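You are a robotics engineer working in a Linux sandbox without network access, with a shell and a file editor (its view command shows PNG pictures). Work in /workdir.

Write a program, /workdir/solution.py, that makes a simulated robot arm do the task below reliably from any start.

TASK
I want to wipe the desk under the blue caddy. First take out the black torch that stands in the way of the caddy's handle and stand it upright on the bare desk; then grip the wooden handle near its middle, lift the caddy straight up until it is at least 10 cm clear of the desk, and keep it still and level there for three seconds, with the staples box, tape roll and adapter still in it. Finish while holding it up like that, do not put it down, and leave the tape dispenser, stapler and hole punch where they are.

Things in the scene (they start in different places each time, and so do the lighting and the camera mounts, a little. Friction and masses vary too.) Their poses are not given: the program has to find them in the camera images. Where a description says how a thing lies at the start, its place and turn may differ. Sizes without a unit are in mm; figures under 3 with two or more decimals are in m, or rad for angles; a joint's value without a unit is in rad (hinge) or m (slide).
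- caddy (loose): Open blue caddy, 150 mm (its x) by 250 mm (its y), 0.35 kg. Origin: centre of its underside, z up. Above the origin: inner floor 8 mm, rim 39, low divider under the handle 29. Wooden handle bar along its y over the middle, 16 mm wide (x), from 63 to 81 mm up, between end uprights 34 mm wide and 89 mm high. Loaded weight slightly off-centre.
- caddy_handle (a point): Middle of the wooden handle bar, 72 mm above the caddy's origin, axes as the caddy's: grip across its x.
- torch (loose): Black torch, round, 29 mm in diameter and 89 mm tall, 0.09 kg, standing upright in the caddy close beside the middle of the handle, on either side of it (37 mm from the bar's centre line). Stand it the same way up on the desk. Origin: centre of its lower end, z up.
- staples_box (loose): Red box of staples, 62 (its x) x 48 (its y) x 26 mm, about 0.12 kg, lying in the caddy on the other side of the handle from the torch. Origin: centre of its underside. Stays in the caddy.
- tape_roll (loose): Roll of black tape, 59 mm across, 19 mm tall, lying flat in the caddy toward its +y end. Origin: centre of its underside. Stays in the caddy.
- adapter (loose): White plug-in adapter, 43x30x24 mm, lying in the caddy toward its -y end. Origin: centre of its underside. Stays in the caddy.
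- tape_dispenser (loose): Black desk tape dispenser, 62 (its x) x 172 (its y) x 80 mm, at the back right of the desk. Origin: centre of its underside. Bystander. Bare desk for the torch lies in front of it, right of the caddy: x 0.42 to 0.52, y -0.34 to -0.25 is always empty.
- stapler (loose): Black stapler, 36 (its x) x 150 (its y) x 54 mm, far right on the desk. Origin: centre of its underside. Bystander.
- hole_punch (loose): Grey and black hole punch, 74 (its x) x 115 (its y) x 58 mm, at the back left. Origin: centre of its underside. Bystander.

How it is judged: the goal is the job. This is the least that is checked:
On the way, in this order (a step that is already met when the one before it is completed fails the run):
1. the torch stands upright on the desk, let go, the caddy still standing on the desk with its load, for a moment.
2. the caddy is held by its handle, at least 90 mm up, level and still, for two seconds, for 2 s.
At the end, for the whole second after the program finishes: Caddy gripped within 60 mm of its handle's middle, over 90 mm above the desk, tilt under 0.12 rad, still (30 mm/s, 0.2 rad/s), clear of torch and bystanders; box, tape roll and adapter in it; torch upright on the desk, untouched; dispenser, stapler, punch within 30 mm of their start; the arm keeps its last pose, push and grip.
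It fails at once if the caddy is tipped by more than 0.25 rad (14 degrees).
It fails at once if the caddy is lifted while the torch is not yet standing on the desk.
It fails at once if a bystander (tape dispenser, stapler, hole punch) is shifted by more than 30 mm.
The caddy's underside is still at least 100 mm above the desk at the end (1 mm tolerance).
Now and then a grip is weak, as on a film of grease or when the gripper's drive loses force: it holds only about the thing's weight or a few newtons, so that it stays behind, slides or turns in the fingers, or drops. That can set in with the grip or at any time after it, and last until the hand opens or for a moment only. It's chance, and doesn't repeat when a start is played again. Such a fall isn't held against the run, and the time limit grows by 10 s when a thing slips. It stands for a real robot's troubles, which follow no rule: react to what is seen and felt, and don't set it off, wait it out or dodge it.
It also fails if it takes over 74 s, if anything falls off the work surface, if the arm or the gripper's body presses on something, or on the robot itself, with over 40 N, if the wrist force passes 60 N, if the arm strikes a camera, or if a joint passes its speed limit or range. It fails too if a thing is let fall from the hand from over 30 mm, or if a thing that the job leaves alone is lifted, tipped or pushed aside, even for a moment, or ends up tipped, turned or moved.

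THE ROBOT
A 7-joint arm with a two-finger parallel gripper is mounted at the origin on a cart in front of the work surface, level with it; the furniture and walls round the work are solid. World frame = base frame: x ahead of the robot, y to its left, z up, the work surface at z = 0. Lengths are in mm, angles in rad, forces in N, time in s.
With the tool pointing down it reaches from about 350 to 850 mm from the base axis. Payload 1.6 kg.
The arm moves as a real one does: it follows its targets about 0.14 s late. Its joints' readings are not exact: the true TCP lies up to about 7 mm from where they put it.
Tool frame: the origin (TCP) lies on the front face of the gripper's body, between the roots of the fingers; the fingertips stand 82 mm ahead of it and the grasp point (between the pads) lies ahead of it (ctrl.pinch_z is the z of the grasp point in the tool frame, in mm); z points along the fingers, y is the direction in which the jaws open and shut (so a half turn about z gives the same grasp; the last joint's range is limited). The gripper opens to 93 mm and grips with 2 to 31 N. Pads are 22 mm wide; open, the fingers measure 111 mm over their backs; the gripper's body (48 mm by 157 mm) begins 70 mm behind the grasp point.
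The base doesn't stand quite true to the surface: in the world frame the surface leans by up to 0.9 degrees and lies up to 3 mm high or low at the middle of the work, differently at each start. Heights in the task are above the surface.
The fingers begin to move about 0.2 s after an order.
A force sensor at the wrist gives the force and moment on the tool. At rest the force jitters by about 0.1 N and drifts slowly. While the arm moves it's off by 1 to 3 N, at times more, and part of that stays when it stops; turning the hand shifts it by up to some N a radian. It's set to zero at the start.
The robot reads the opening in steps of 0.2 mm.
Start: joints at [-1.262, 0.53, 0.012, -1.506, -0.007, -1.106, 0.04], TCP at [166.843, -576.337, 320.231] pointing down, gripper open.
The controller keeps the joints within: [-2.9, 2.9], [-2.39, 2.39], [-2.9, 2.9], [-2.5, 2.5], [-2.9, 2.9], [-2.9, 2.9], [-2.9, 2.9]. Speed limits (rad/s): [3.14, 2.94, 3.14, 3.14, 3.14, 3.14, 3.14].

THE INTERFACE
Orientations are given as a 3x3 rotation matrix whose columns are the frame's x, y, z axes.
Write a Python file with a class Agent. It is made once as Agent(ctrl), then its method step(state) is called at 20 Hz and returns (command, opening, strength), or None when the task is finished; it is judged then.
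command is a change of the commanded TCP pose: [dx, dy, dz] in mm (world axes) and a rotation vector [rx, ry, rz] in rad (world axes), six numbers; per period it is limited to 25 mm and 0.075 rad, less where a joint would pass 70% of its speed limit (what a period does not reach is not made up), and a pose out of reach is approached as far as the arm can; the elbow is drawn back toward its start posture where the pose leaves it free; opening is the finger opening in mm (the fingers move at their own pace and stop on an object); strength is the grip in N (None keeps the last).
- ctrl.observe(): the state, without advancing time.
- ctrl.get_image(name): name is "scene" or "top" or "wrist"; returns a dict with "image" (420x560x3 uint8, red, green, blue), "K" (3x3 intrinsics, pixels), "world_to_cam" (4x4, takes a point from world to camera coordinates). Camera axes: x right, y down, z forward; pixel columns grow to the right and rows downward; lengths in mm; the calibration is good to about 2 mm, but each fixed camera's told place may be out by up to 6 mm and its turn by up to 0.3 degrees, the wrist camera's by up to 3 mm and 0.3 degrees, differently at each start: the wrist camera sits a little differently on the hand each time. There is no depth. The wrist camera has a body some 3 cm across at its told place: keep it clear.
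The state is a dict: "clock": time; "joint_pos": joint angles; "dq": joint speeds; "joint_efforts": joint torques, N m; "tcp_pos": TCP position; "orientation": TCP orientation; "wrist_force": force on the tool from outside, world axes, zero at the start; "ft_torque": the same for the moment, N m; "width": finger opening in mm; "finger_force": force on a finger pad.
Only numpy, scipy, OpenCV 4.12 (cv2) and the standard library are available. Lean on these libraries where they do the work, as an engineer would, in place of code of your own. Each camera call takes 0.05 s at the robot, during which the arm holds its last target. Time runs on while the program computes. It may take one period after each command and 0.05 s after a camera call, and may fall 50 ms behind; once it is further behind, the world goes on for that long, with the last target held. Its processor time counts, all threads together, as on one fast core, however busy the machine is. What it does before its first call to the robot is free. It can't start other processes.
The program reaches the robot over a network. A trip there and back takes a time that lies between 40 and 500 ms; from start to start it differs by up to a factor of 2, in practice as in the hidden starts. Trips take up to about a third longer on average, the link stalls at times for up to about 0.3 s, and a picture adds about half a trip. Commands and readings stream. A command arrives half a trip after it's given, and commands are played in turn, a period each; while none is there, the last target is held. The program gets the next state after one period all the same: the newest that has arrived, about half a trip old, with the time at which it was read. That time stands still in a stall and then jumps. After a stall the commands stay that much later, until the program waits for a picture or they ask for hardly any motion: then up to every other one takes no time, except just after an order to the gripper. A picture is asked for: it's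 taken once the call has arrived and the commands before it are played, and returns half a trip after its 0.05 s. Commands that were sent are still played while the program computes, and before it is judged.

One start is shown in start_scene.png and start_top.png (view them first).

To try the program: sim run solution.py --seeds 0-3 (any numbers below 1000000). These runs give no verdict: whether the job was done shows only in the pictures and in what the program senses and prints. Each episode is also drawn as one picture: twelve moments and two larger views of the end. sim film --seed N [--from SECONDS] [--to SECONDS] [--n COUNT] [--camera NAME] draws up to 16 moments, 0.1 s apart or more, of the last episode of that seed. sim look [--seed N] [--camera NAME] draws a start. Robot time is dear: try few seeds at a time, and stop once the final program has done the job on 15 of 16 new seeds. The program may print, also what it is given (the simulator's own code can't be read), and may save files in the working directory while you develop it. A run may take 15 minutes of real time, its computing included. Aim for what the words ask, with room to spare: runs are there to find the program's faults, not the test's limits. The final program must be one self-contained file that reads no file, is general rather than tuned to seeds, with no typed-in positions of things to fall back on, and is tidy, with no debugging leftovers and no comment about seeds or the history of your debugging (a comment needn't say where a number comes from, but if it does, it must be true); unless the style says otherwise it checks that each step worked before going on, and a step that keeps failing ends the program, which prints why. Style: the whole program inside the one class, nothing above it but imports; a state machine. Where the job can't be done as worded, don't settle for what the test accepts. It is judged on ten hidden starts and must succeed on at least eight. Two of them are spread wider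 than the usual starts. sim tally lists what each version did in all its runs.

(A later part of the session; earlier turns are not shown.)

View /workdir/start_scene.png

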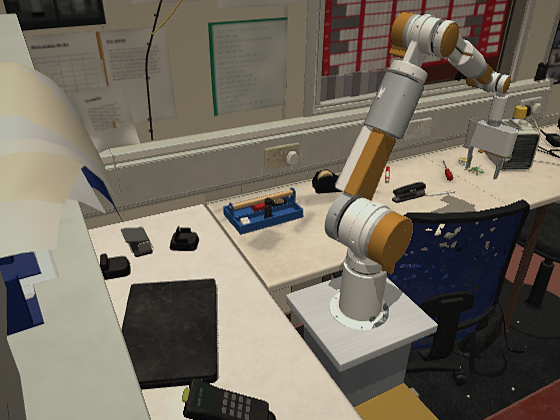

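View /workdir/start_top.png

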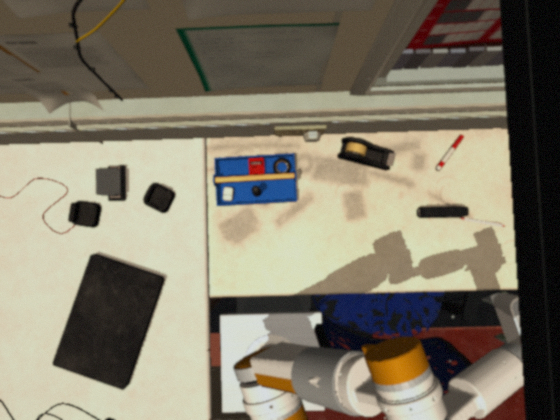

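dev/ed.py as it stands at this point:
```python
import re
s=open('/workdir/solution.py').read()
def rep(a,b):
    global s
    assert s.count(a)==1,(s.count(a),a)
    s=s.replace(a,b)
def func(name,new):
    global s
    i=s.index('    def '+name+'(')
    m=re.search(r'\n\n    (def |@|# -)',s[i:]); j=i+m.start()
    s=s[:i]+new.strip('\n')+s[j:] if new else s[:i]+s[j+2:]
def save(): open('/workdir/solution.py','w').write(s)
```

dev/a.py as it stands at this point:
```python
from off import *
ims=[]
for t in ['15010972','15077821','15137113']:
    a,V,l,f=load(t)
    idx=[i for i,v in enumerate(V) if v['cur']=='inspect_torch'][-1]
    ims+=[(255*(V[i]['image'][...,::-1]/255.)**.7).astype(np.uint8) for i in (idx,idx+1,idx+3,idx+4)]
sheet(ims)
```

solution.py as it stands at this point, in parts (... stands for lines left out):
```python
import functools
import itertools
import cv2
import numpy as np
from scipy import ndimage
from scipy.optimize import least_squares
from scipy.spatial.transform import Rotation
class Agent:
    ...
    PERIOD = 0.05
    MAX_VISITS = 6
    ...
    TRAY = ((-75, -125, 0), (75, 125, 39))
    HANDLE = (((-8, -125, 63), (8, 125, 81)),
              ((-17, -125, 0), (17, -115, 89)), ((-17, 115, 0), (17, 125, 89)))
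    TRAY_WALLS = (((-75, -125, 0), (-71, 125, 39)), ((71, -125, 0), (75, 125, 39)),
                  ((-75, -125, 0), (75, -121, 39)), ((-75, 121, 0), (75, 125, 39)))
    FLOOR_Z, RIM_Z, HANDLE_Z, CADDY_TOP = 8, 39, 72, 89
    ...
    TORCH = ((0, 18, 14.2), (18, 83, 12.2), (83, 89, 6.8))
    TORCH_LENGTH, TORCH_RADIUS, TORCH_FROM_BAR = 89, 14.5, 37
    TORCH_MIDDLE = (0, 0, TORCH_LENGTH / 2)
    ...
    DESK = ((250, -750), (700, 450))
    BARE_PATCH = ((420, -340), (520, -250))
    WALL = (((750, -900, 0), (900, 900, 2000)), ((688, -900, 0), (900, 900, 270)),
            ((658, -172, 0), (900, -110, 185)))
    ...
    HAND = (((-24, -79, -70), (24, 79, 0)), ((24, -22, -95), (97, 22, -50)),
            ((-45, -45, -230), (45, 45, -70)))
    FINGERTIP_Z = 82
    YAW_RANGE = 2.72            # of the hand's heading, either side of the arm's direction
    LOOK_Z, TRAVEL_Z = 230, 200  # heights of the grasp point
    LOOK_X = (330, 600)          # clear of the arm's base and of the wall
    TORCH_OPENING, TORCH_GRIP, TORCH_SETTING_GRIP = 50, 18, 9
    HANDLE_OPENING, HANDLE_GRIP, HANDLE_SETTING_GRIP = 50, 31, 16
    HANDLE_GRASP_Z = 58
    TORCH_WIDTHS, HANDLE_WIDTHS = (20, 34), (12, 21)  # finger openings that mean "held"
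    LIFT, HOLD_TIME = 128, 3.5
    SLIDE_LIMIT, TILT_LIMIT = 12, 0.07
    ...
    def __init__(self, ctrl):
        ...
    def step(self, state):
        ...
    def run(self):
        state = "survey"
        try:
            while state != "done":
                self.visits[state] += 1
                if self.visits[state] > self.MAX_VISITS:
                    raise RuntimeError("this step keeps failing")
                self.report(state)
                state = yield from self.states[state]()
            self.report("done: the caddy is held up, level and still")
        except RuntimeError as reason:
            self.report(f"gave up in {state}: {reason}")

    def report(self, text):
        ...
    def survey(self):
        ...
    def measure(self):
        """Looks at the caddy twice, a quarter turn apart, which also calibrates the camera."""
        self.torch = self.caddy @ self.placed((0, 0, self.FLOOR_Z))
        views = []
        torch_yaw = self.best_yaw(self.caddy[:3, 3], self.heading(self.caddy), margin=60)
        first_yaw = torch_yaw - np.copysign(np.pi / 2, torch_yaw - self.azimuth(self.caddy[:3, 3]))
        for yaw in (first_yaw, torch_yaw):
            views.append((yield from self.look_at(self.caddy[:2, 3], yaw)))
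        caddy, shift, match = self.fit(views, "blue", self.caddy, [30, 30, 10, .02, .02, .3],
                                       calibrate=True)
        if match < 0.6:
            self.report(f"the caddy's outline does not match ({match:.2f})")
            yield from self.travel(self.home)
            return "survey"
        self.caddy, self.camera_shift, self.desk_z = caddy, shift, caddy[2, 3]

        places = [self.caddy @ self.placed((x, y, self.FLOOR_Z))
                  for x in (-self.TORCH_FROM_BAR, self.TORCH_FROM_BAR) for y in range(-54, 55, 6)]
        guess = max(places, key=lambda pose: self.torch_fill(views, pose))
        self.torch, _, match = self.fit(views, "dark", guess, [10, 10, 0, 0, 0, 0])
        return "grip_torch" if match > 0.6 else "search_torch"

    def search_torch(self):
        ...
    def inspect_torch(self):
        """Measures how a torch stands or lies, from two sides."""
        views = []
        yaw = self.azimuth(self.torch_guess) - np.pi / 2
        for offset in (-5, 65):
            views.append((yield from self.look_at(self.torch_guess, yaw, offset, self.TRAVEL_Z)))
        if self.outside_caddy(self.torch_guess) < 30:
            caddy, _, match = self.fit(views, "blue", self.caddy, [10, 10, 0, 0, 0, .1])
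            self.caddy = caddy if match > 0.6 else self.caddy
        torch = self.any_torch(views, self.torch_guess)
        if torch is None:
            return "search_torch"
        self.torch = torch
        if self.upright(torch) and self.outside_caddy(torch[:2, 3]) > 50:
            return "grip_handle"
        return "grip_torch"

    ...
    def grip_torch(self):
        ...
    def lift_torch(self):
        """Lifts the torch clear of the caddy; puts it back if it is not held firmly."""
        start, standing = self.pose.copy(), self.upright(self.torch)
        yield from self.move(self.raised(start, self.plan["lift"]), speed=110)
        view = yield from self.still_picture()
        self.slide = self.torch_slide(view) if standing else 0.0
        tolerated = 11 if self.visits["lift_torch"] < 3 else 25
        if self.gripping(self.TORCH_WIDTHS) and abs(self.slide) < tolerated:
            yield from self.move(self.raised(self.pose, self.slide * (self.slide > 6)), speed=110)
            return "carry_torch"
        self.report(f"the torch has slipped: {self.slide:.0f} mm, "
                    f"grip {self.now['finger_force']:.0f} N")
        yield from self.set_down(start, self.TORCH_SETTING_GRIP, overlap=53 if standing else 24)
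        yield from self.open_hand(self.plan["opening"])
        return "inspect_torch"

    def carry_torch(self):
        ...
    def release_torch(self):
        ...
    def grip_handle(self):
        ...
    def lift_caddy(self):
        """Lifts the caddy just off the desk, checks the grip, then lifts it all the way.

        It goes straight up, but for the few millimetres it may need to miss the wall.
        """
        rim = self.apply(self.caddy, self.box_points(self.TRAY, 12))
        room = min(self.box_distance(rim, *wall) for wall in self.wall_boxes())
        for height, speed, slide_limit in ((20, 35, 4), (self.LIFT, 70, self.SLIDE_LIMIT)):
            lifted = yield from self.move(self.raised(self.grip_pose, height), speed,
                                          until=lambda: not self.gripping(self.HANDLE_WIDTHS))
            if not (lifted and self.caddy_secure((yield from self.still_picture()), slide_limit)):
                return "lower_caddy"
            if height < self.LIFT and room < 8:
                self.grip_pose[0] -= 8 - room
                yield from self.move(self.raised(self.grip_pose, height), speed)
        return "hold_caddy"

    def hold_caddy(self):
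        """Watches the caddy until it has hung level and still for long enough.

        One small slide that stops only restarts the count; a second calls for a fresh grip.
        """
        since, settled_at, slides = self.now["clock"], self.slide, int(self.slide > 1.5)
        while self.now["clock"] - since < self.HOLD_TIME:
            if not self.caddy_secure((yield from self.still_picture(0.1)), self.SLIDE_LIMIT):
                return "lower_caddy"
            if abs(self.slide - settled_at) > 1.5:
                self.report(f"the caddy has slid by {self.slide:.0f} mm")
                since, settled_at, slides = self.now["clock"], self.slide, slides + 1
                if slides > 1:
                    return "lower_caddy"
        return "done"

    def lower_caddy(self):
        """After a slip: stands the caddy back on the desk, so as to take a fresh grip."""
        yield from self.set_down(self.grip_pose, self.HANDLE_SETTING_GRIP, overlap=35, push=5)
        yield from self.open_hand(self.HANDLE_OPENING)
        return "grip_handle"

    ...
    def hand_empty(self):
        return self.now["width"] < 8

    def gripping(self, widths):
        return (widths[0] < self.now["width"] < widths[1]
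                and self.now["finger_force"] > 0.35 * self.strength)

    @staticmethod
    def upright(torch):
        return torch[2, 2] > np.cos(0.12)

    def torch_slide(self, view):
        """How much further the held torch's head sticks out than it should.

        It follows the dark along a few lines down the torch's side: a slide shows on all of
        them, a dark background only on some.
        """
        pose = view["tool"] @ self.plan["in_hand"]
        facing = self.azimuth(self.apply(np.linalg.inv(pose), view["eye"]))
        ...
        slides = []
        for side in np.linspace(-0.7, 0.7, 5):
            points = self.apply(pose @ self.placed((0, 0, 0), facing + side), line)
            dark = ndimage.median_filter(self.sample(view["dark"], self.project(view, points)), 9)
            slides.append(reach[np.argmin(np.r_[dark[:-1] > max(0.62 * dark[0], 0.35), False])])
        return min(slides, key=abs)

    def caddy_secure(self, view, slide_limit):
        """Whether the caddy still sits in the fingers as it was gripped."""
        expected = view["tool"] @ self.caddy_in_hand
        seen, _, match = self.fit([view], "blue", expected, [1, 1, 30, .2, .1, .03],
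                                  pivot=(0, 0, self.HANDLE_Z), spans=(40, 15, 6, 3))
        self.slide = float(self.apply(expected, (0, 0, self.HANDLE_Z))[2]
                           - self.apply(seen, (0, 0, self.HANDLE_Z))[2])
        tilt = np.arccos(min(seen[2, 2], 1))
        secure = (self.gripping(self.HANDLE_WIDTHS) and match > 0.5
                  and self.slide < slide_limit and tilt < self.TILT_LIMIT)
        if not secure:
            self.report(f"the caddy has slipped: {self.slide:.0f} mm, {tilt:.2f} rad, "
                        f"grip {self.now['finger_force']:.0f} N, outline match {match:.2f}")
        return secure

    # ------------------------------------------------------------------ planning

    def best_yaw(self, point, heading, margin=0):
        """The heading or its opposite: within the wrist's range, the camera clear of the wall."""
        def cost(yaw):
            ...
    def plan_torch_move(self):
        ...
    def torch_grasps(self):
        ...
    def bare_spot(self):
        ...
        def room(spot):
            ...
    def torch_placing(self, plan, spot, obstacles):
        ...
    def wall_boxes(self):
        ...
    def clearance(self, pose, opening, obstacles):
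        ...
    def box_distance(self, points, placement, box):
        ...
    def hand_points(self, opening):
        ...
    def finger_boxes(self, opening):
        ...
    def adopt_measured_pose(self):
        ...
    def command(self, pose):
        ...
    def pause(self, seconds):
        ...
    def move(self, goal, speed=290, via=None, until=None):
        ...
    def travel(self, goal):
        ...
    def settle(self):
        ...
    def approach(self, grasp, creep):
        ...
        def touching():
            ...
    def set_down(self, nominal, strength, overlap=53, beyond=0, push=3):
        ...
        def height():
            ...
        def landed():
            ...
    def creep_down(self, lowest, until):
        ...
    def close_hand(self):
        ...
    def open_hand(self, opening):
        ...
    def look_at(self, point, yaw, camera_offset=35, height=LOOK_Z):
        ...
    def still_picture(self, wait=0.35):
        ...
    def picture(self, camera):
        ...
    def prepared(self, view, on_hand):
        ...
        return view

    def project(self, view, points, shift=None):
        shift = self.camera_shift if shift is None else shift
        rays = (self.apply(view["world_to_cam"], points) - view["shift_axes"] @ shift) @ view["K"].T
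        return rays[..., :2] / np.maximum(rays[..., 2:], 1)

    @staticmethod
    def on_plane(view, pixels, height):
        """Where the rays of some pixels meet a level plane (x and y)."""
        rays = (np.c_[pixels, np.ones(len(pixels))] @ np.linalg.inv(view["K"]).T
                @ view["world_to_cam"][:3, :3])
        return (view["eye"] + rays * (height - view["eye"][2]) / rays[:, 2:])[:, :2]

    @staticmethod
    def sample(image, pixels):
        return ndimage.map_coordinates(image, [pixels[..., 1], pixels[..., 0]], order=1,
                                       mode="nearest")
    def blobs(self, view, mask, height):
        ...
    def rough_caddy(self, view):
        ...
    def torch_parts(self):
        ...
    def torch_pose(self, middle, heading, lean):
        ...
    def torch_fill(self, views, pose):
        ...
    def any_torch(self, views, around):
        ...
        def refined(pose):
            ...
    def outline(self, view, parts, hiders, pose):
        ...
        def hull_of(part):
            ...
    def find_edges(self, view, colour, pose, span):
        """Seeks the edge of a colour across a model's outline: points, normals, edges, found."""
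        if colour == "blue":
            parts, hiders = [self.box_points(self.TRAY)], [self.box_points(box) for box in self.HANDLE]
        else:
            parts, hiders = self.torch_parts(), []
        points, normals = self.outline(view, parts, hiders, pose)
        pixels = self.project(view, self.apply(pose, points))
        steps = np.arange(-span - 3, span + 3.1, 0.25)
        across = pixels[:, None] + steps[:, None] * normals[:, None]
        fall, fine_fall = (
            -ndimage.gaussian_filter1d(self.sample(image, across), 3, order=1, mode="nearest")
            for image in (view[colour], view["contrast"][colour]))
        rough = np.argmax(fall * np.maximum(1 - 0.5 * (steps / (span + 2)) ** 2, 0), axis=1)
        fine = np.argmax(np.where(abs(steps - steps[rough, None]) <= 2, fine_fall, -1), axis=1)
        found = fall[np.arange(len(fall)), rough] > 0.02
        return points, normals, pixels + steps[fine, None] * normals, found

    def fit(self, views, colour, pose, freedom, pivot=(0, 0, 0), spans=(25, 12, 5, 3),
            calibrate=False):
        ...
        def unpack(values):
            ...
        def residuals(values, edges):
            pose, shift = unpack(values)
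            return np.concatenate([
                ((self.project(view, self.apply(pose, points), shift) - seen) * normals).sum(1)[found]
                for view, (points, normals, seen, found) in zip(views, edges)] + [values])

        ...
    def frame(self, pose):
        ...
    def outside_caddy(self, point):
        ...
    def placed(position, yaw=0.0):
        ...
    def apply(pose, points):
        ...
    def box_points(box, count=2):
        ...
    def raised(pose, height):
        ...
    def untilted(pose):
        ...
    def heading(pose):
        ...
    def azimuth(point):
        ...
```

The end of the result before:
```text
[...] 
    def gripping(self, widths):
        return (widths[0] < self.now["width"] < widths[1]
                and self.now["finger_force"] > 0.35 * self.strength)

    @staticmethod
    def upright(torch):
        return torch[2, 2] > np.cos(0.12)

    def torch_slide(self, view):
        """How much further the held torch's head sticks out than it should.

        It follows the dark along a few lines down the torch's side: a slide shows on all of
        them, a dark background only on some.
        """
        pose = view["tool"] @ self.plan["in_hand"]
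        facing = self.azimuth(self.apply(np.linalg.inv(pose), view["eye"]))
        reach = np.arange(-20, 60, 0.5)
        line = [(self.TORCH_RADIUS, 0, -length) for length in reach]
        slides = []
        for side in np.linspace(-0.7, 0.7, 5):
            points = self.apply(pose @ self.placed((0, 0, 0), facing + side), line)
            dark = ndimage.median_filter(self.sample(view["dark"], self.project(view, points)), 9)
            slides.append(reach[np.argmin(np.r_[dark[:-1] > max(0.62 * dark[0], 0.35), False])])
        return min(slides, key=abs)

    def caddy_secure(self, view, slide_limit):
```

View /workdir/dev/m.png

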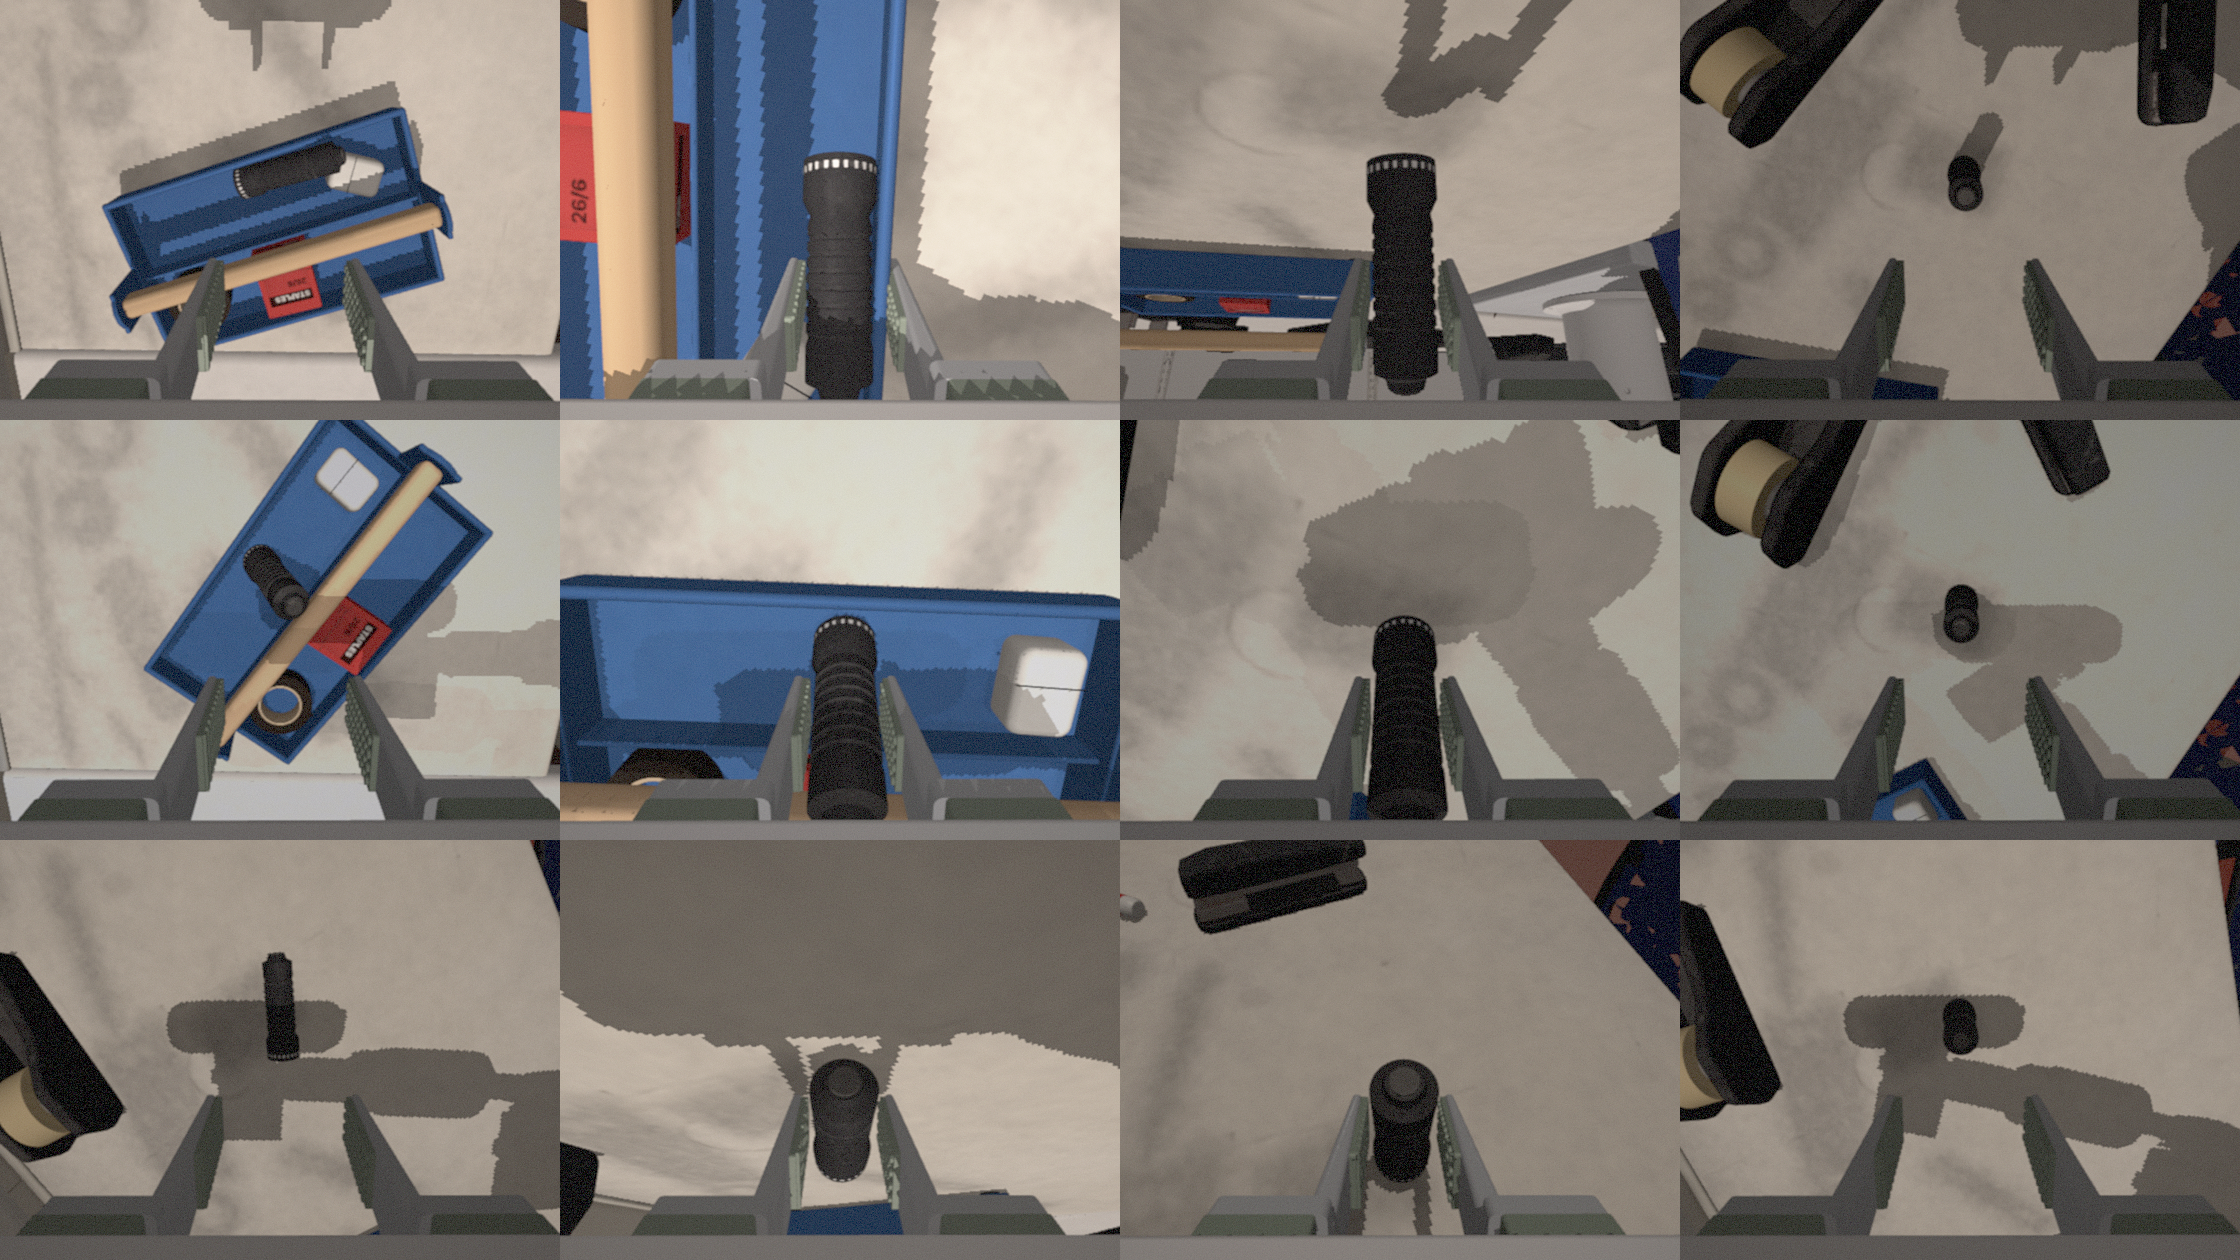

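```bash
cd /workdir/dev; python3 - <<'E'
from ed import *
rep('''        self.torch = self.caddy @ self.placed((0, 0, self.FLOOR_Z))
''','')
rep('''        return "grip_torch" if match > 0.6 else "search_torch"
''','''        self.torch_guess = guess[:2, 3]
        return "grip_torch" if match > 0.6 else "inspect_torch"
''')
rep('''        if torch is None:
            return "search_torch"
''','''        if torch is None:
            self.torch_guess = None
            return "search_torch"
''')
rep('''            self.report("done: the caddy is held up, level and still")
''','''            self.report(f"done: the caddy hangs still, {self.caddy[2, 3] - self.desk_z:.0f} mm up, "
                        f"tilted by {self.tilt(self.caddy):.3f} rad")
''')
func('caddy_secure','''
    def caddy_secure(self, view, slide_limit):
        """Measures the held caddy: does it still sit in the fingers as it was gripped?"""
        expected, handle = view["tool"] @ self.caddy_in_hand, (0, 0, self.HANDLE_Z)
        seen, _, match = self.fit([view], "blue", expected, [1, 1, 30, .2, .1, .03],
                                  pivot=handle, spans=(40, 15, 6, 3))
        self.slide = self.apply(expected, handle)[2] - self.apply(seen, handle)[2]
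        if (self.gripping(self.HANDLE_WIDTHS) and match > 0.5
                and self.slide < slide_limit and self.tilt(seen) < self.TILT_LIMIT):
            self.caddy = seen
            return True
        self.report(f"the caddy has slipped: {self.slide:.0f} mm, {self.tilt(seen):.2f} rad, "
                    f"grip {self.now['finger_force']:.0f} N, outline match {match:.2f}")
        return False
''')
rep('''        """After a slip: stands the caddy back on the desk, so as to take a fresh grip."""
''','''        """After a slip: stands the caddy back on the desk, so as to take a fresh grip."""
        self.caddy = self.placed((*self.grip_pose[:2], self.desk_z), self.heading(self.caddy))
''')
rep('''    @staticmethod
    def upright(torch):
        return torch[2, 2] > np.cos(0.12)
''','''    def upright(self, torch):
        return self.tilt(torch) < 0.12
''')
rep('''    @staticmethod
    def heading(''','''    @staticmethod
    def tilt(pose):
        return np.arccos(np.clip(pose[2, 2], -1, 1))

    @staticmethod
    def heading(''')
rep('''            yield from self.move(self.raised(self.pose, self.slide * (self.slide > 6)), speed=110)
''','''            if self.slide > 6:
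                yield from self.move(self.raised(self.pose, self.slide), speed=110)
''')
rep('''        tolerated = 11 if''','''        # A reading that comes back after fresh grips is more likely the background than a slide.
        tolerated = 11 if''')
save()
E
cd ..; awk 'length>100{print FILENAME":"FNR": "length}' solution.py; sed -n 335,760p solution.py
```

```text
solution.py:412: 109
solution.py:418: 102
solution.py:452: 102
solution.py:545: 101
solution.py:579: 101
solution.py:691: 101
solution.py:729: 103
solution.py:769: 103
solution.py:804: 102
        """Measures the held caddy: does it still sit in the fingers as it was gripped?"""
        expected, handle = view["tool"] @ self.caddy_in_hand, (0, 0, self.HANDLE_Z)
        seen, _, match = self.fit([view], "blue", expected, [1, 1, 30, .2, .1, .03],
                                  pivot=handle, spans=(40, 15, 6, 3))
        self.slide = self.apply(expected, handle)[2] - self.apply(seen, handle)[2]
        if (self.gripping(self.HANDLE_WIDTHS) and match > 0.5
                and self.slide < slide_limit and self.tilt(seen) < self.TILT_LIMIT):
            self.caddy = seen
            return True
        self.report(f"the caddy has slipped: {self.slide:.0f} mm, {self.tilt(seen):.2f} rad, "
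                    f"grip {self.now['finger_force']:.0f} N, outline match {match:.2f}")
        return False

    # ------------------------------------------------------------------ planning

    def best_yaw(self, point, heading, margin=0):
        """The heading or its opposite: within the wrist's range, the camera clear of the wall."""
        def cost(yaw):
            turn = abs(yaw - self.azimuth(point))
            pose = np.r_[point[:2] + (margin, 0), self.HANDLE_GRASP_Z, yaw, 0]
            room = self.clearance(pose, self.HANDLE_OPENING, self.wall_boxes())
            return (1000 * (turn > self.YAW_RANGE) + max(25 - room, 0)
                    + turn + 0.5 * abs(yaw - self.pose[3]))
        return min(heading + np.pi * np.arange(-3, 4), key=cost)

    def plan_torch_move(self):
        """A grasp and a way to set the torch down: standing, or else lying ready for a regrip."""
        obstacles = (self.wall_boxes() + self.bystanders
                     + [(self.caddy, box) for box in self.HANDLE + self.TRAY_WALLS])
        spot = self.bare_spot()
        best, best_cost = None, np.inf
        for cost, plan in sorted(self.torch_grasps(), key=lambda option: option[0]):
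            if cost >= best_cost:
                break
            room = self.clearance(plan["grasp"], plan["opening"], obstacles)
            cost += 0.5 * max(12 - room, 0)
            if room > 1.5 and cost < best_cost:
                place = self.torch_placing(plan, spot, obstacles)
                if place is not None:
                    best, best_cost = dict(plan, place=place), cost
        if best is None:
            raise RuntimeError("the torch lies where the hand cannot get at it")

        route = np.linspace(best["grasp"][:2], best["place"][:2], 60)
        local = self.apply(np.linalg.inv(self.caddy), np.c_[route, np.zeros(len(route))])
        if self.upright(self.torch):
            over_handle = np.any((abs(local[:, 0]) < 32) & (abs(local[:, 1]) < 160))
            over_rim = any(self.outside_caddy(point) < 30 for point in route)
            top = self.CADDY_TOP if over_handle else self.RIM_Z if over_rim else 0
            best["lift"] = self.desk_z + top + 25 - self.torch[2, 3]
        else:
            near = any(self.outside_caddy(point) < 130 for point in route)
            best["lift"] = self.desk_z + (self.CADDY_TOP + 85 if near else 100) - best["grasp"][2]
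        return best

    def torch_grasps(self):
        """Yields (cost, plan) for grasps that keep the jaw axis level and square to the torch."""
        axis, base = self.torch[:3, 2], self.torch[:3, 3]
        azimuth = self.azimuth(base)
        in_caddy = self.outside_caddy(self.torch_guess) < 0
        floor = self.desk_z + self.FLOOR_Z * in_caddy
        if self.upright(self.torch):
            axis = np.array([0, 0, 1.0])
            yaws = self.heading(self.caddy) + np.radians(np.arange(-540, 541, 5))
            tilts, stations, openings = (0, -0.1, 0.1, -0.2, 0.2), (58,), (self.TORCH_OPENING, 42)
            asides = (0,)
        else:
            yaws = np.arctan2(axis[1], axis[0]) + np.pi * np.arange(-2, 3)
            tilts, stations, openings = np.arange(-0.75, 0.76, 0.15), (56, 48, 64), (48, 38)
            asides = (0, 4, -4, 8, -8, 12, -12) if in_caddy else (0,)  # it rolls to the middle
        yaws = yaws[abs(yaws - azimuth) < self.YAW_RANGE]
        for yaw, tilt, station, opening, aside in itertools.product(
                yaws, tilts, stations, openings, asides):
            lean = np.arctan2(axis[0] * np.cos(yaw) + axis[1] * np.sin(yaw), axis[2])
            point = base + station * axis
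            depth = min(22, (point[2] - floor - 4 - 9 * abs(np.sin(tilt))) / np.cos(tilt))
            outward = np.sin(tilt) * np.cos(yaw - azimuth)
            if depth < 2 or outward > 0.22 or (abs(tilt) > 0.25 and abs(yaw - azimuth) + max(tilt, 0) > 2.3):
                continue
            grasp = point + self.frame((0, 0, 0, yaw, tilt))[:3, :3] @ (
                0, aside, depth - self.FINGERTIP_Z + self.ctrl.pinch_z)
            cost = (0.3 * abs(yaw - self.pose[3]) + 0.1 * abs(station - stations[0])
                    + (opening != openings[0]) + 0.4 * abs(aside)
                    + sum(8 * (np.linalg.norm(grasp - pose[:3]) < 7) for pose in self.blocked_grasps))
            plan = dict(grasp=np.r_[grasp, yaw, tilt], opening=opening)
            if -1.0 < tilt + lean < 1.3:
                yield (cost + 4 * tilt ** 2 + 4 * (tilt + lean) ** 2 + 3 * abs(tilt) * (lean == 0),
                       dict(plan, stands=True, turn=lean))
            elif abs(tilt) < 0.35:
                yield (cost + 25 + 4 * tilt ** 2,
                       dict(plan, stands=False, turn=lean - np.copysign(np.pi / 2, lean)))

    def bare_spot(self):
        """The place well inside the bare patch that is furthest from everything."""
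        def room(spot):
            return min([self.outside_caddy(spot) - 30] + [
                self.box_distance(np.array([(*spot, 0)]), *thing) for thing in self.bystanders])
        low, high = np.add(self.BARE_PATCH, [[25], [-25]])
        return max(itertools.product(*np.linspace(low, high, 3).T), key=room)

    def torch_placing(self, plan, spot, obstacles):
        """The hand pose that rests the torch on a spot, or None if there is no room for it.

        A hand that leans far points sideways, where the arm is neither folded nor singular.
        """
        grasp = plan["grasp"]
        tilt, present = grasp[4] + plan["turn"], grasp[3] - self.azimuth(grasp)
        in_hand = np.linalg.inv(self.frame(grasp)) @ self.torch
        height = self.desk_z + (self.TORCH_LENGTH / 2 if plan["stands"] else self.TORCH_RADIUS)
        if not plan["stands"]:
            turns = (1.5, -1.5)
        elif abs(tilt) < 0.25:
            turns = np.arange(-2.2, 2.3, 0.2)
        else:
            turns = np.outer((1, -1), (1.6, 1.35, 1.85) if tilt > 0 else (1.5, 1.1, 0.6)).ravel()
        for turn in sorted(turns, key=lambda turn: abs(turn - present)):
            pose = np.array([0, 0, 0, self.azimuth(spot) + turn, tilt])
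            pose[:3] = np.r_[spot, height] - self.apply(self.frame(pose) @ in_hand, self.TORCH_MIDDLE)
            lowest = self.apply(self.frame(pose), self.hand_points(self.TORCH_OPENING))[:, 2].min()
            if lowest > self.desk_z and self.clearance(pose, self.TORCH_OPENING, obstacles) > 8:
                return pose
        return None

    def wall_boxes(self):
        return [(np.eye(4), box) for box in self.WALL]

    def clearance(self, pose, opening, obstacles):
        """The least distance of the hand, coming straight down to a pose, from some boxes."""
        points = self.apply(self.frame(pose), self.hand_points(opening))
        return min(self.box_distance(points, *obstacle) for obstacle in obstacles)

    def box_distance(self, points, placement, box):
        """The least distance of some points from a box or the space under it, negative inside."""
        local = self.apply(np.linalg.inv(placement), points)
        gap = np.maximum(local - box[1], np.r_[box[0][:2], -np.inf] - local)
        return np.min(np.linalg.norm(np.maximum(gap, 0), axis=1) + np.minimum(gap.max(1), 0))

    @functools.cache
    def hand_points(self, opening):
        return np.vstack([self.box_points(box, 4) for box in self.finger_boxes(opening)]
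                         + [self.box_points(box, 6) for box in self.HAND])

    def finger_boxes(self, opening):
        return [box for side in (-1, 1) for box in (
            ((-11, side * opening / 2, 45), (11, side * (opening / 2 + 8), self.FINGERTIP_Z)),
            ((-13, side * opening / 2, 0), (13, side * (opening / 2 + 10), 45)))]

    # ------------------------------------------------------------------ motion

    def adopt_measured_pose(self):
        axes, tcp = self.now["orientation"], self.now["tcp_pos"]
        self.target = np.eye(4)
        self.target[:3, :3], self.target[:3, 3] = axes, tcp
        azimuth = self.azimuth(tcp)
        turn = (np.arctan2(axes[0, 1], -axes[1, 1]) - azimuth + np.pi) % (2 * np.pi) - np.pi
        self.pose = np.r_[tcp + self.ctrl.pinch_z * axes[:, 2], azimuth + turn,
                          np.arctan2(axes[2, 0], -axes[2, 2])]

    def command(self, pose):
        target = self.frame(pose)
        turn = Rotation.from_matrix(target[:3, :3] @ self.target[:3, :3].T).as_rotvec()
        change = np.r_[target[:3, 3] - self.target[:3, 3], turn]
        self.pose, self.target = np.array(pose, float), target
        return change, self.opening, self.strength

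    def pause(self, seconds):
        for _ in range(round(seconds / self.PERIOD)):
            yield self.command(self.pose)

    def move(self, goal, speed=290, via=None, until=None):
        """Moves smoothly at a mean speed; returns False if `until` stopped it."""
        knots = np.array([self.pose, goal] if via is None else [self.pose, via, goal])
        if np.allclose(knots, self.pose):
            return True
        legs = np.diff(knots, axis=0)
        times = np.maximum(
            np.linalg.norm(legs[:, :3], axis=1) / speed + abs(legs[:, 4]) * 0.3,
            np.linalg.norm(legs[:, 3:], axis=1) / 0.92) + 1e-6
        progress = np.r_[0, np.cumsum(times)] / times.sum()
        count = int(np.ceil(max(times.sum(), 0.3) / self.PERIOD))
        for share in np.arange(1, count + 1) / count:
            if until and until():
                return False
            share = share ** 2 * (3 - 2 * share)
            yield self.command([np.interp(share, progress, column) for column in knots.T])
        return True

    def travel(self, goal):
        """Rises out of the way and straightens the hand before it goes anywhere."""
        if self.pose[2] < self.TRAVEL_Z - 45:
            yield from self.move(self.raised(self.pose, self.TRAVEL_Z - 40 - self.pose[2]), 150)
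        if abs(self.pose[4]) > 0.25:
            yield from self.move(self.untilted(self.pose))
        yield from self.move(goal)

    def settle(self):
        """Waits for the arm to arrive; makes up what the controller left out."""
        for _ in range(3):
            for _ in range(round(1.8 / self.PERIOD)):
                turn = Rotation.from_matrix(self.target[:3, :3].T @ self.now["orientation"])
                miss = np.linalg.norm(self.target[:3, 3] - self.now["tcp_pos"])
                if miss < 1.8 and turn.magnitude() < 0.015:
                    return
                yield self.command(self.pose)
            goal = self.pose
            self.adopt_measured_pose()
            yield from self.move(goal, speed=100)
        raise RuntimeError("the arm does not reach its target")

    def approach(self, grasp, creep):
        """Comes straight down to a grasp; backs off and returns False if something is in the way."""
        above = self.raised(grasp, max(self.desk_z + 135 - grasp[2], 60))
        yield from self.move(above, speed=200, via=np.r_[grasp[:2], self.TRAVEL_Z, grasp[3], 0])
        yield from self.settle()
        limit = self.now["wrist_force"][2] + 6

        def touching():
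            return self.now["wrist_force"][2] > limit

        yield from self.move(self.raised(grasp, creep), speed=70, until=touching)
        if not (yield from self.creep_down(grasp[2], touching)):
            return True
        shortfall = self.now["tcp_pos"][2] - self.frame(grasp)[2, 3]
        yield from self.move(self.raised(grasp, shortfall + 1.5) if shortfall < 6 else above, 120)
        return shortfall < 6

    def set_down(self, nominal, strength, overlap=53, beyond=0, push=3):
        """Lowers what is held until it rests, to `beyond` below its nominal pose at most.

        The fingers reach `overlap` below its top. Had it dropped out, they would land on it at
        that height, so they creep past there. The lighter grip limits the push of a touch.
        """
        def height():
            return self.pose[2] - nominal[2]

        if self.hand_empty():
            return
        yield from self.move(self.raised(nominal, min(height(), overlap + 6)), speed=130)
        yield from self.settle()
        limit = self.now["wrist_force"][2] + push

        def landed():
            return self.hand_empty() or self.now["wrist_force"][2] > limit

        if height() > overlap - 8 and (yield from self.creep_down(nominal[2] + overlap - 8, landed)):
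            return
        self.strength = strength
        yield from self.pause(0.15)
        yield from self.move(self.raised(nominal, min(height(), max(self.slide, 0) + 9)), speed=60)
        yield from self.creep_down(nominal[2] - beyond, landed)

    def creep_down(self, lowest, until):
        """Creeps down until a condition holds (True) or the height is reached (False).

        The target never leads the measured pose by much, whatever the delay of the link.
        """
        for _ in range(round(12 / self.PERIOD)):
            if until():
                return True
            lead = self.now["tcp_pos"][2] - self.target[2, 3]
            if self.pose[2] < lowest + 0.01 and lead < 1.5:
                return False
            drop = np.clip(min(4 - lead, self.pose[2] - lowest), 0, 0.7)
            yield self.command(self.raised(self.pose, -drop))
        raise RuntimeError("the arm does not get down")

    def close_hand(self):
        """Closes the fingers and returns the wrist camera's view of the grip."""
        self.opening = 0
        return (yield from self.still_picture(0.8))

    def open_hand(self, opening):
        self.opening = opening
        for _ in range(round(2.5 / self.PERIOD)):
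            yield self.command(self.pose)
            if self.now["width"] > opening - 3:
                return
        raise RuntimeError("the fingers do not open")

    def look_at(self, point, yaw, camera_offset=35, height=LOOK_Z):
        """Takes a wrist picture with the camera `camera_offset` past a point on the desk."""
        back = (camera_offset - 75) * np.array([np.cos(yaw), np.sin(yaw)])
        x, y = point + back
        yield from self.travel(np.array([np.clip(x, *self.LOOK_X), y, height, yaw, 0]))
        return (yield from self.still_picture())

    def still_picture(self, wait=0.35):
        yield from self.pause(wait)
        return self.picture("wrist")

    # ------------------------------------------------------------------ vision

    def picture(self, camera):
        """A view: the calibration, and soft masks of caddy blue and of torch black."""
        view = self.ctrl.get_image(camera)
        self.now = self.ctrl.observe()
        return self.prepared(view, camera == "wrist")

    def prepared(self, view, on_hand):
        image = cv2.GaussianBlur(view["image"].astype(np.float32), (0, 0), 0.8)
        white = np.percentile(image[:330:4, ::4], 88, axis=(0, 1)).astype(np.float32)
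        red, green, blue = cv2.split(image / white)
        blueness = (blue - red) / (blue + red + 0.08)
        brightest = np.maximum(np.maximum(red, green), blue)
        black = np.percentile(brightest[::2, ::2], 0.1)
        view["blue"] = np.clip(0.5 + (blueness - 0.2) / 0.2, 0, 1)
        view["dark"] = np.minimum(np.clip(1.15 - 2.4 * (brightest - black), 0, 1),
                                  np.clip(0.5 + (0.25 - abs(blueness)) / 0.2, 0, 1))
        view["contrast"] = {"blue": blue - red, "dark": -brightest}
        view["eye"] = np.linalg.inv(view["world_to_cam"])[:3, 3]
        view["tool"] = np.linalg.inv(view["world_to_cam"]) @ self.tool_to_camera
        view["shift_axes"] = self.tool_to_camera[:3, :2] * on_hand
        view["usable"] = np.zeros(blue.shape, np.uint8)
        view["usable"][4:335, 4:-4] = 1
        if on_hand:
            for box in self.finger_boxes(self.now["width"]):
                pixels = self.project(view, self.apply(view["tool"], self.box_points(box)))
                hull = cv2.convexHull(pixels.astype(np.int32))
                cv2.fillConvexPoly(view["usable"], hull, 0)
                cv2.polylines(view["usable"], [hull], True, 0, 18)
        return view

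    def project(self, view, points, shift=None):
        shift = self.camera_shift if shift is None else shift
        rays = (self.apply(view["world_to_cam"], points) - view["shift_axes"] @ shift) @ view["K"].T
        return rays[..., :2] / np.maximum(rays[..., 2:], 1)

    @staticmethod
    def on_plane(view, pixels, height):
        """Where the rays of some pixels meet a level plane (x and y)."""
        rays = (np.c_[pixels, np.ones(len(pixels))] @ np.linalg.inv(view["K"]).T
                @ view["world_to_cam"][:3, :3])
        return (view["eye"] + rays * (height - view["eye"][2]) / rays[:, 2:])[:, :2]

    @staticmethod
    def sample(image, pixels):
        return ndimage.map_coordinates(image, [pixels[..., 1], pixels[..., 0]], order=1,
                                       mode="nearest")

    def blobs(self, view, mask, height):
        """Yields the enclosing rectangles (centre, size, yaw) of a mask's blobs on the desk."""
        contours, _ = cv2.findContours(mask.astype(np.uint8), cv2.RETR_EXTERNAL,
                                       cv2.CHAIN_APPROX_SIMPLE)
        for contour in contours:
            points = self.on_plane(view, contour[:, 0], height)
            centre, size, angle = cv2.minAreaRect(points.astype(np.float32))
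            if np.all(np.clip(centre, *self.DESK) == centre) and max(size) < 500:
                yield np.array(centre), np.array(size), np.radians(angle)

    def rough_caddy(self, view):
        """The pose of the caddy-sized blue blob on the desk, or None."""
        for level in (0.9, 0.5, 0.1):
            mask = cv2.morphologyEx((view["blue"] > level).astype(np.uint8), cv2.MORPH_CLOSE,
                                    cv2.getStructuringElement(cv2.MORPH_ELLIPSE, (13, 13)))
            for centre, size, yaw in self.blobs(view, mask, self.RIM_Z):
                if np.all(abs(np.sort(size) - (150, 250)) < 35):
                    return self.placed((*centre, self.desk_z), yaw + np.pi / 2 * (size[0] > size[1]))
        return None

    def torch_parts(self):
        angles = np.linspace(0, 2 * np.pi, 20, endpoint=False)
        return [np.array([(radius * np.cos(a), radius * np.sin(a), z)
                          for z in ends for a in angles]) for *ends, radius in self.TORCH]

    def torch_pose(self, middle, heading, lean):
        pose = self.placed(middle)
        pose[:3, :3] = Rotation.from_euler("yz", (lean, heading)).as_matrix()
        return pose @ self.placed(np.negative(self.TORCH_MIDDLE))

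    def torch_fill(self, views, pose):
        """How dark the pictures are where a torch at this pose would be."""
        points = [(x, y, z) for x, y in ((8, 0), (-8, 0), (0, 8), (0, -8)) for z in range(5, 85, 8)]
        return np.mean([self.sample(view["dark"], self.project(view, self.apply(pose, points)))
                        for view in views])

    def any_torch(self, views, around):
        """The pose of a torch that may stand, lean or lie near a point, or None."""
        floor = self.desk_z + self.FLOOR_Z * (self.outside_caddy(around) < 0)
        guesses = []
        for lean, headings in ((0, 1), (0.5, 8), (1.1, 12), (np.pi / 2, 16)):
            for heading in np.arange(headings) * 2 * np.pi / headings:
                height = self.TORCH_RADIUS * np.sin(lean) + self.TORCH_LENGTH / 2 * np.cos(lean)
                pose = self.torch_pose((*around, floor + height), heading, lean)
                nearby = [self.placed((x, y, 0)) @ pose
                          for x in (-12, 0, 12) for y in (-12, 0, 12)]
                guesses.append(max(((self.torch_fill(views, pose), pose) for pose in nearby),
                                   key=lambda guess: guess[0]))
        guesses.sort(key=lambda guess: -guess[0])

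        def refined(pose):
            return self.fit(views, "dark", pose, [20, 20, 20, .5, .5, 0], self.TORCH_MIDDLE,
                            spans=(20, 10, 5, 3))

        best = max((refined(pose) for _, pose in guesses[:4]), key=lambda result: result[2])
        other_way = refined(best[0] @ self.placed((0, 0, self.TORCH_LENGTH)) @ np.diag([1, -1, -1, 1]))
        torch, _, match = max(best, other_way, key=lambda result: result[2])
        if self.upright(torch):
            torch, _, match = self.fit(views, "dark", self.placed((*torch[:2, 3], floor)),
                                       [10, 10, 0, 0, 0, 0])
        elif abs(torch[2, 2]) < 0.15 and self.outside_caddy(around) > 20:
            middle = np.r_[self.apply(torch, self.TORCH_MIDDLE)[:2], floor + self.TORCH_RADIUS]
            torch = self.torch_pose(middle, self.azimuth(torch[:2, 2]), np.pi / 2)
        return torch if match > 0.5 else None

    def outline(self, view, parts, hiders, pose):
        """Model points on the visible silhouette of convex parts, with their outward normals."""
        def hull_of(part):
            pixels = self.project(view, self.apply(pose, part)).astype(np.float32)
            order = cv2.convexHull(pixels, returnPoints=False)[:, 0]
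            return part[order], pixels[order]

        hulls = [hull_of(part) for part in parts + hiders]
        points, normals = [], []
        for index, (corners, pixels) in enumerate(hulls[:len(parts)]):
            others = [(hull, -0.3 if i < len(parts) else -6)
                      for i, (_, hull) in enumerate(hulls) if i != index]
            for start, end in zip(range(-1, len(corners) - 1), range(len(corners))):
                edge = pixels[end] - pixels[start]
                length = np.linalg.norm(edge)
                count = int(min(length / 5 + 1, 80))
                shares = (np.arange(count)[:, None] + 0.5) / count
                along = corners[start] + shares * (corners[end] - corners[start])
                for point, (u, v) in zip(along, self.project(view, self.apply(pose, along))):
                    if (0 <= u < view["usable"].shape[1] and 0 <= v < view["usable"].shape[0]
                            and view["usable"][int(v), int(u)]
                            and all(cv2.pointPolygonTest(hull, (u, v), True) < margin
```

```bash
cd /workdir/dev; python3 - <<'E'
from ed import *
func('creep_down','''
    def creep_down(self, lowest, until):
        """Creeps down to a height; returns True if a condition or a standstill stops it first.

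        The target never leads the measured pose by much, whatever the delay of the link.
        """
        mark, marked_at = self.now["tcp_pos"][2], self.now["clock"]
        while not until() and self.now["clock"] - marked_at < 2:
            height = self.now["tcp_pos"][2]
            if height < mark - 0.5:
                mark, marked_at = height, self.now["clock"]
            lead = height - self.target[2, 3]
            if self.pose[2] < lowest + 0.01 and lead < 1.5:
                return False
            drop = np.clip(min(4 - lead, self.pose[2] - lowest), 0, 0.7)
            yield self.command(self.raised(self.pose, -drop))
        return True
''')
func('set_down','''
    def set_down(self, nominal, strength, overlap=53, beyond=0, push=3):
        """Lowers what is held until it rests, to `beyond` below its nominal pose at most.

        The fingers reach `overlap` below its top. Had it dropped out, they would land on it at
        that height, so they creep past there. The lighter grip limits the push of a touch.
        """
        def lower_to(height, speed):
            return self.move(np.r_[nominal[:2], min(self.pose[2], nominal[2] + height),
                                   nominal[3:]], speed)

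        def landed():
            return self.hand_empty() or self.now["wrist_force"][2] > limit

        if self.hand_empty():
            return
        if self.pose[2] > nominal[2] + overlap + 6:
            yield from lower_to(overlap + 6, speed=130)
            yield from self.still_picture()  # comes back only when the arm is there
        limit = self.now["wrist_force"][2] + push
        between_fingers = nominal[2] + overlap - 8
        if self.pose[2] > between_fingers and (yield from self.creep_down(between_fingers, landed)):
            return
        self.strength = strength
        yield from self.pause(0.15)
        yield from lower_to(max(self.slide, 0) + 9, speed=60)
        yield from self.creep_down(nominal[2] - beyond, landed)
''')
rep('''        if self.pose[2] < self.TRAVEL_Z - 45:
            yield from self.move(self.raised(self.pose, self.TRAVEL_Z - 40 - self.pose[2]), 150)
''','''        if self.pose[2] < self.TRAVEL_Z:
            yield from self.move(self.raised(self.pose, self.TRAVEL_Z - self.pose[2]), speed=170)
''')
rep('''            if depth < 2 or outward > 0.22 or (abs(tilt) > 0.25 and abs(yaw - azimuth) + max(tilt, 0) > 2.3):
                continue
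''','''            wrist_strained = abs(tilt) > 0.25 and abs(yaw - azimuth) + max(tilt, 0) > 2.3
            if depth < 2 or outward > 0.22 or wrist_strained:
                continue
''')
rep('''            cost = (0.3 * abs(yaw - self.pose[3]) + 0.1 * abs(station - stations[0])
                    + (opening != openings[0]) + 0.4 * abs(aside)
                    + sum(8 * (np.linalg.norm(grasp - pose[:3]) < 7) for pose in self.blocked_grasps))
''','''            failures = sum(np.linalg.norm(grasp - pose[:3]) < 7 for pose in self.blocked_grasps)
            cost = (0.3 * abs(yaw - self.pose[3]) + 0.1 * abs(station - stations[0])
                    + (opening != openings[0]) + 0.4 * abs(aside) + 8 * failures)
''')
rep('''            pose[:3] = np.r_[spot, height] - self.apply(self.frame(pose) @ in_hand, self.TORCH_MIDDLE)
''','''            middle = self.apply(self.frame(pose) @ in_hand, self.TORCH_MIDDLE)
            pose[:3] = np.r_[spot, height] - middle
''')
rep('backs off and returns False if something is in the way.','backs off and returns False if it is blocked.')
rep('''                    return self.placed((*centre, self.desk_z), yaw + np.pi / 2 * (size[0] > size[1]))
''','''                    across = yaw + np.pi / 2 * (size[0] > size[1])
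                    return self.placed((*centre, self.desk_z), across)
''')
rep('''        points = [(x, y, z) for x, y in ((8, 0), (-8, 0), (0, 8), (0, -8)) for z in range(5, 85, 8)]
''','''        points = [(x, y, z) for x, y in ((8, 0), (-8, 0), (0, 8), (0, -8))
                  for z in range(5, 85, 8)]
''')
rep('''        other_way = refined(best[0] @ self.placed((0, 0, self.TORCH_LENGTH)) @ np.diag([1, -1, -1, 1]))
        torch, _, match = max(best, other_way, key=lambda result: result[2])
''','''        end_for_end = self.placed((0, 0, self.TORCH_LENGTH)) @ np.diag([1, -1, -1, 1])
        torch, _, match = max(best, refined(best[0] @ end_for_end), key=lambda result: result[2])
''')
rep('''            return np.concatenate([
                ((self.project(view, self.apply(pose, points), shift) - seen) * normals).sum(1)[found]
                for view, (points, normals, seen, found) in zip(views, edges)] + [values])
''','''            misses = []
            for view, (points, normals, seen, found) in zip(views, edges):
                offsets = self.project(view, self.apply(pose, points), shift) - seen
                misses.append((offsets * normals).sum(1)[found])
            return np.concatenate(misses + [values])
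''')
rep('''        fall, fine_fall = (''','''        fall, fine_fall = (''')
rep('''        """Yields (cost, plan) for grasps that keep the jaw axis level and square to the torch."""
''','''        """Yields (cost, plan) for grasps that keep the jaw axis level and square to the torch.

        A station is the distance from the torch's head, the depth how far the fingertips reach
        past it, and a plan's turn the change of tilt between gripping and setting down.
        """
''')
rep('''        """The least distance of some points from a box or the space under it, negative inside."""''','''        """The least distance of points from a box or the space under it, negative inside."""''')
save()
E
cd ..; awk 'length>100{print FILENAME":"FNR": "length}' solution.py; python3 -m pyflakes solution.py 2>&1 | head; sim run solution.py --seeds 111,123,132,134
```

```text
solution.py:781: 103
seed 111: ran (29.63 s, 0.1 s of it while the program computed)
  peaks (forces smoothed over 0.04 s; joint_speed as a share of its limit): {'wrist_N': 17.98, 'joint_speed': 0.37}
  printed:
      0.1 s  survey
      0.2 s  measure
      5.3 s  grip_torch
      8.4 s  lift_torch
      9.9 s  carry_torch
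     11.9 s  release_torch
     15.9 s  grip_handle
     21.2 s  lift_caddy
     24.6 s  hold_caddy
     28.3 s  done: the caddy hangs still, 128 mm up, tilted by 0.007 rad
seed 123: ran (29.86 s, 0.1 s of it while the program computed)
  peaks (forces smoothed over 0.04 s; joint_speed as a share of its limit): {'wrist_N': 18.14, 'joint_speed': 0.4}
  printed:
      0.1 s  survey
      0.3 s  measure
      5.0 s  grip_torch
      8.4 s  lift_torch
      9.9 s  carry_torch
     11.7 s  release_torch
     15.6 s  grip_handle
     21.7 s  lift_caddy
     24.9 s  hold_caddy
     28.5 s  done: the caddy hangs still, 128 mm up, tilted by 0.015 rad
seed 132: ran (29.8 s, 0.09 s of it while the program computed)
  peaks (forces smoothed over 0.04 s; joint_speed as a share of its limit): {'wrist_N': 17.61, 'joint_speed': 0.38}
  printed:
      0.1 s  survey
      0.3 s  measure
      5.5 s  grip_torch
      9.2 s  lift_torch
     10.2 s  carry_torch
     11.9 s  release_torch
     15.8 s  grip_handle
     21.6 s  lift_caddy
     24.7 s  hold_caddy
     28.5 s  done: the caddy hangs still, 128 mm up, tilted by 0.002 rad
seed 134: ran (29.16 s, 0.09 s of it while the program computed)
  peaks (forces smoothed over 0.04 s; joint_speed as a share of its limit): {'wrist_N': 17.18, 'joint_speed': 0.62}
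  printed:
      0.1 s  survey
      0.2 s  measure
      6.0 s  grip_torch
      9.4 s  lift_torch
     10.4 s  carry_torch
     12.4 s  release_torch
     16.3 s  grip_handle
     21.2 s  lift_caddy
     24.3 s  hold_caddy
     27.8 s  done: the caddy hangs still, 128 mm up, tilted by 0.016 rad
seed 111 drawn, picture: /workdir/pics/film_19_111.png
seed 123 drawn, picture: /workdir/pics/film_19_123.png
seed 132 drawn, picture: /workdir/pics/film_19_132.png
seed 134 drawn, picture: /workdir/pics/film_19_134.png
4 run
```

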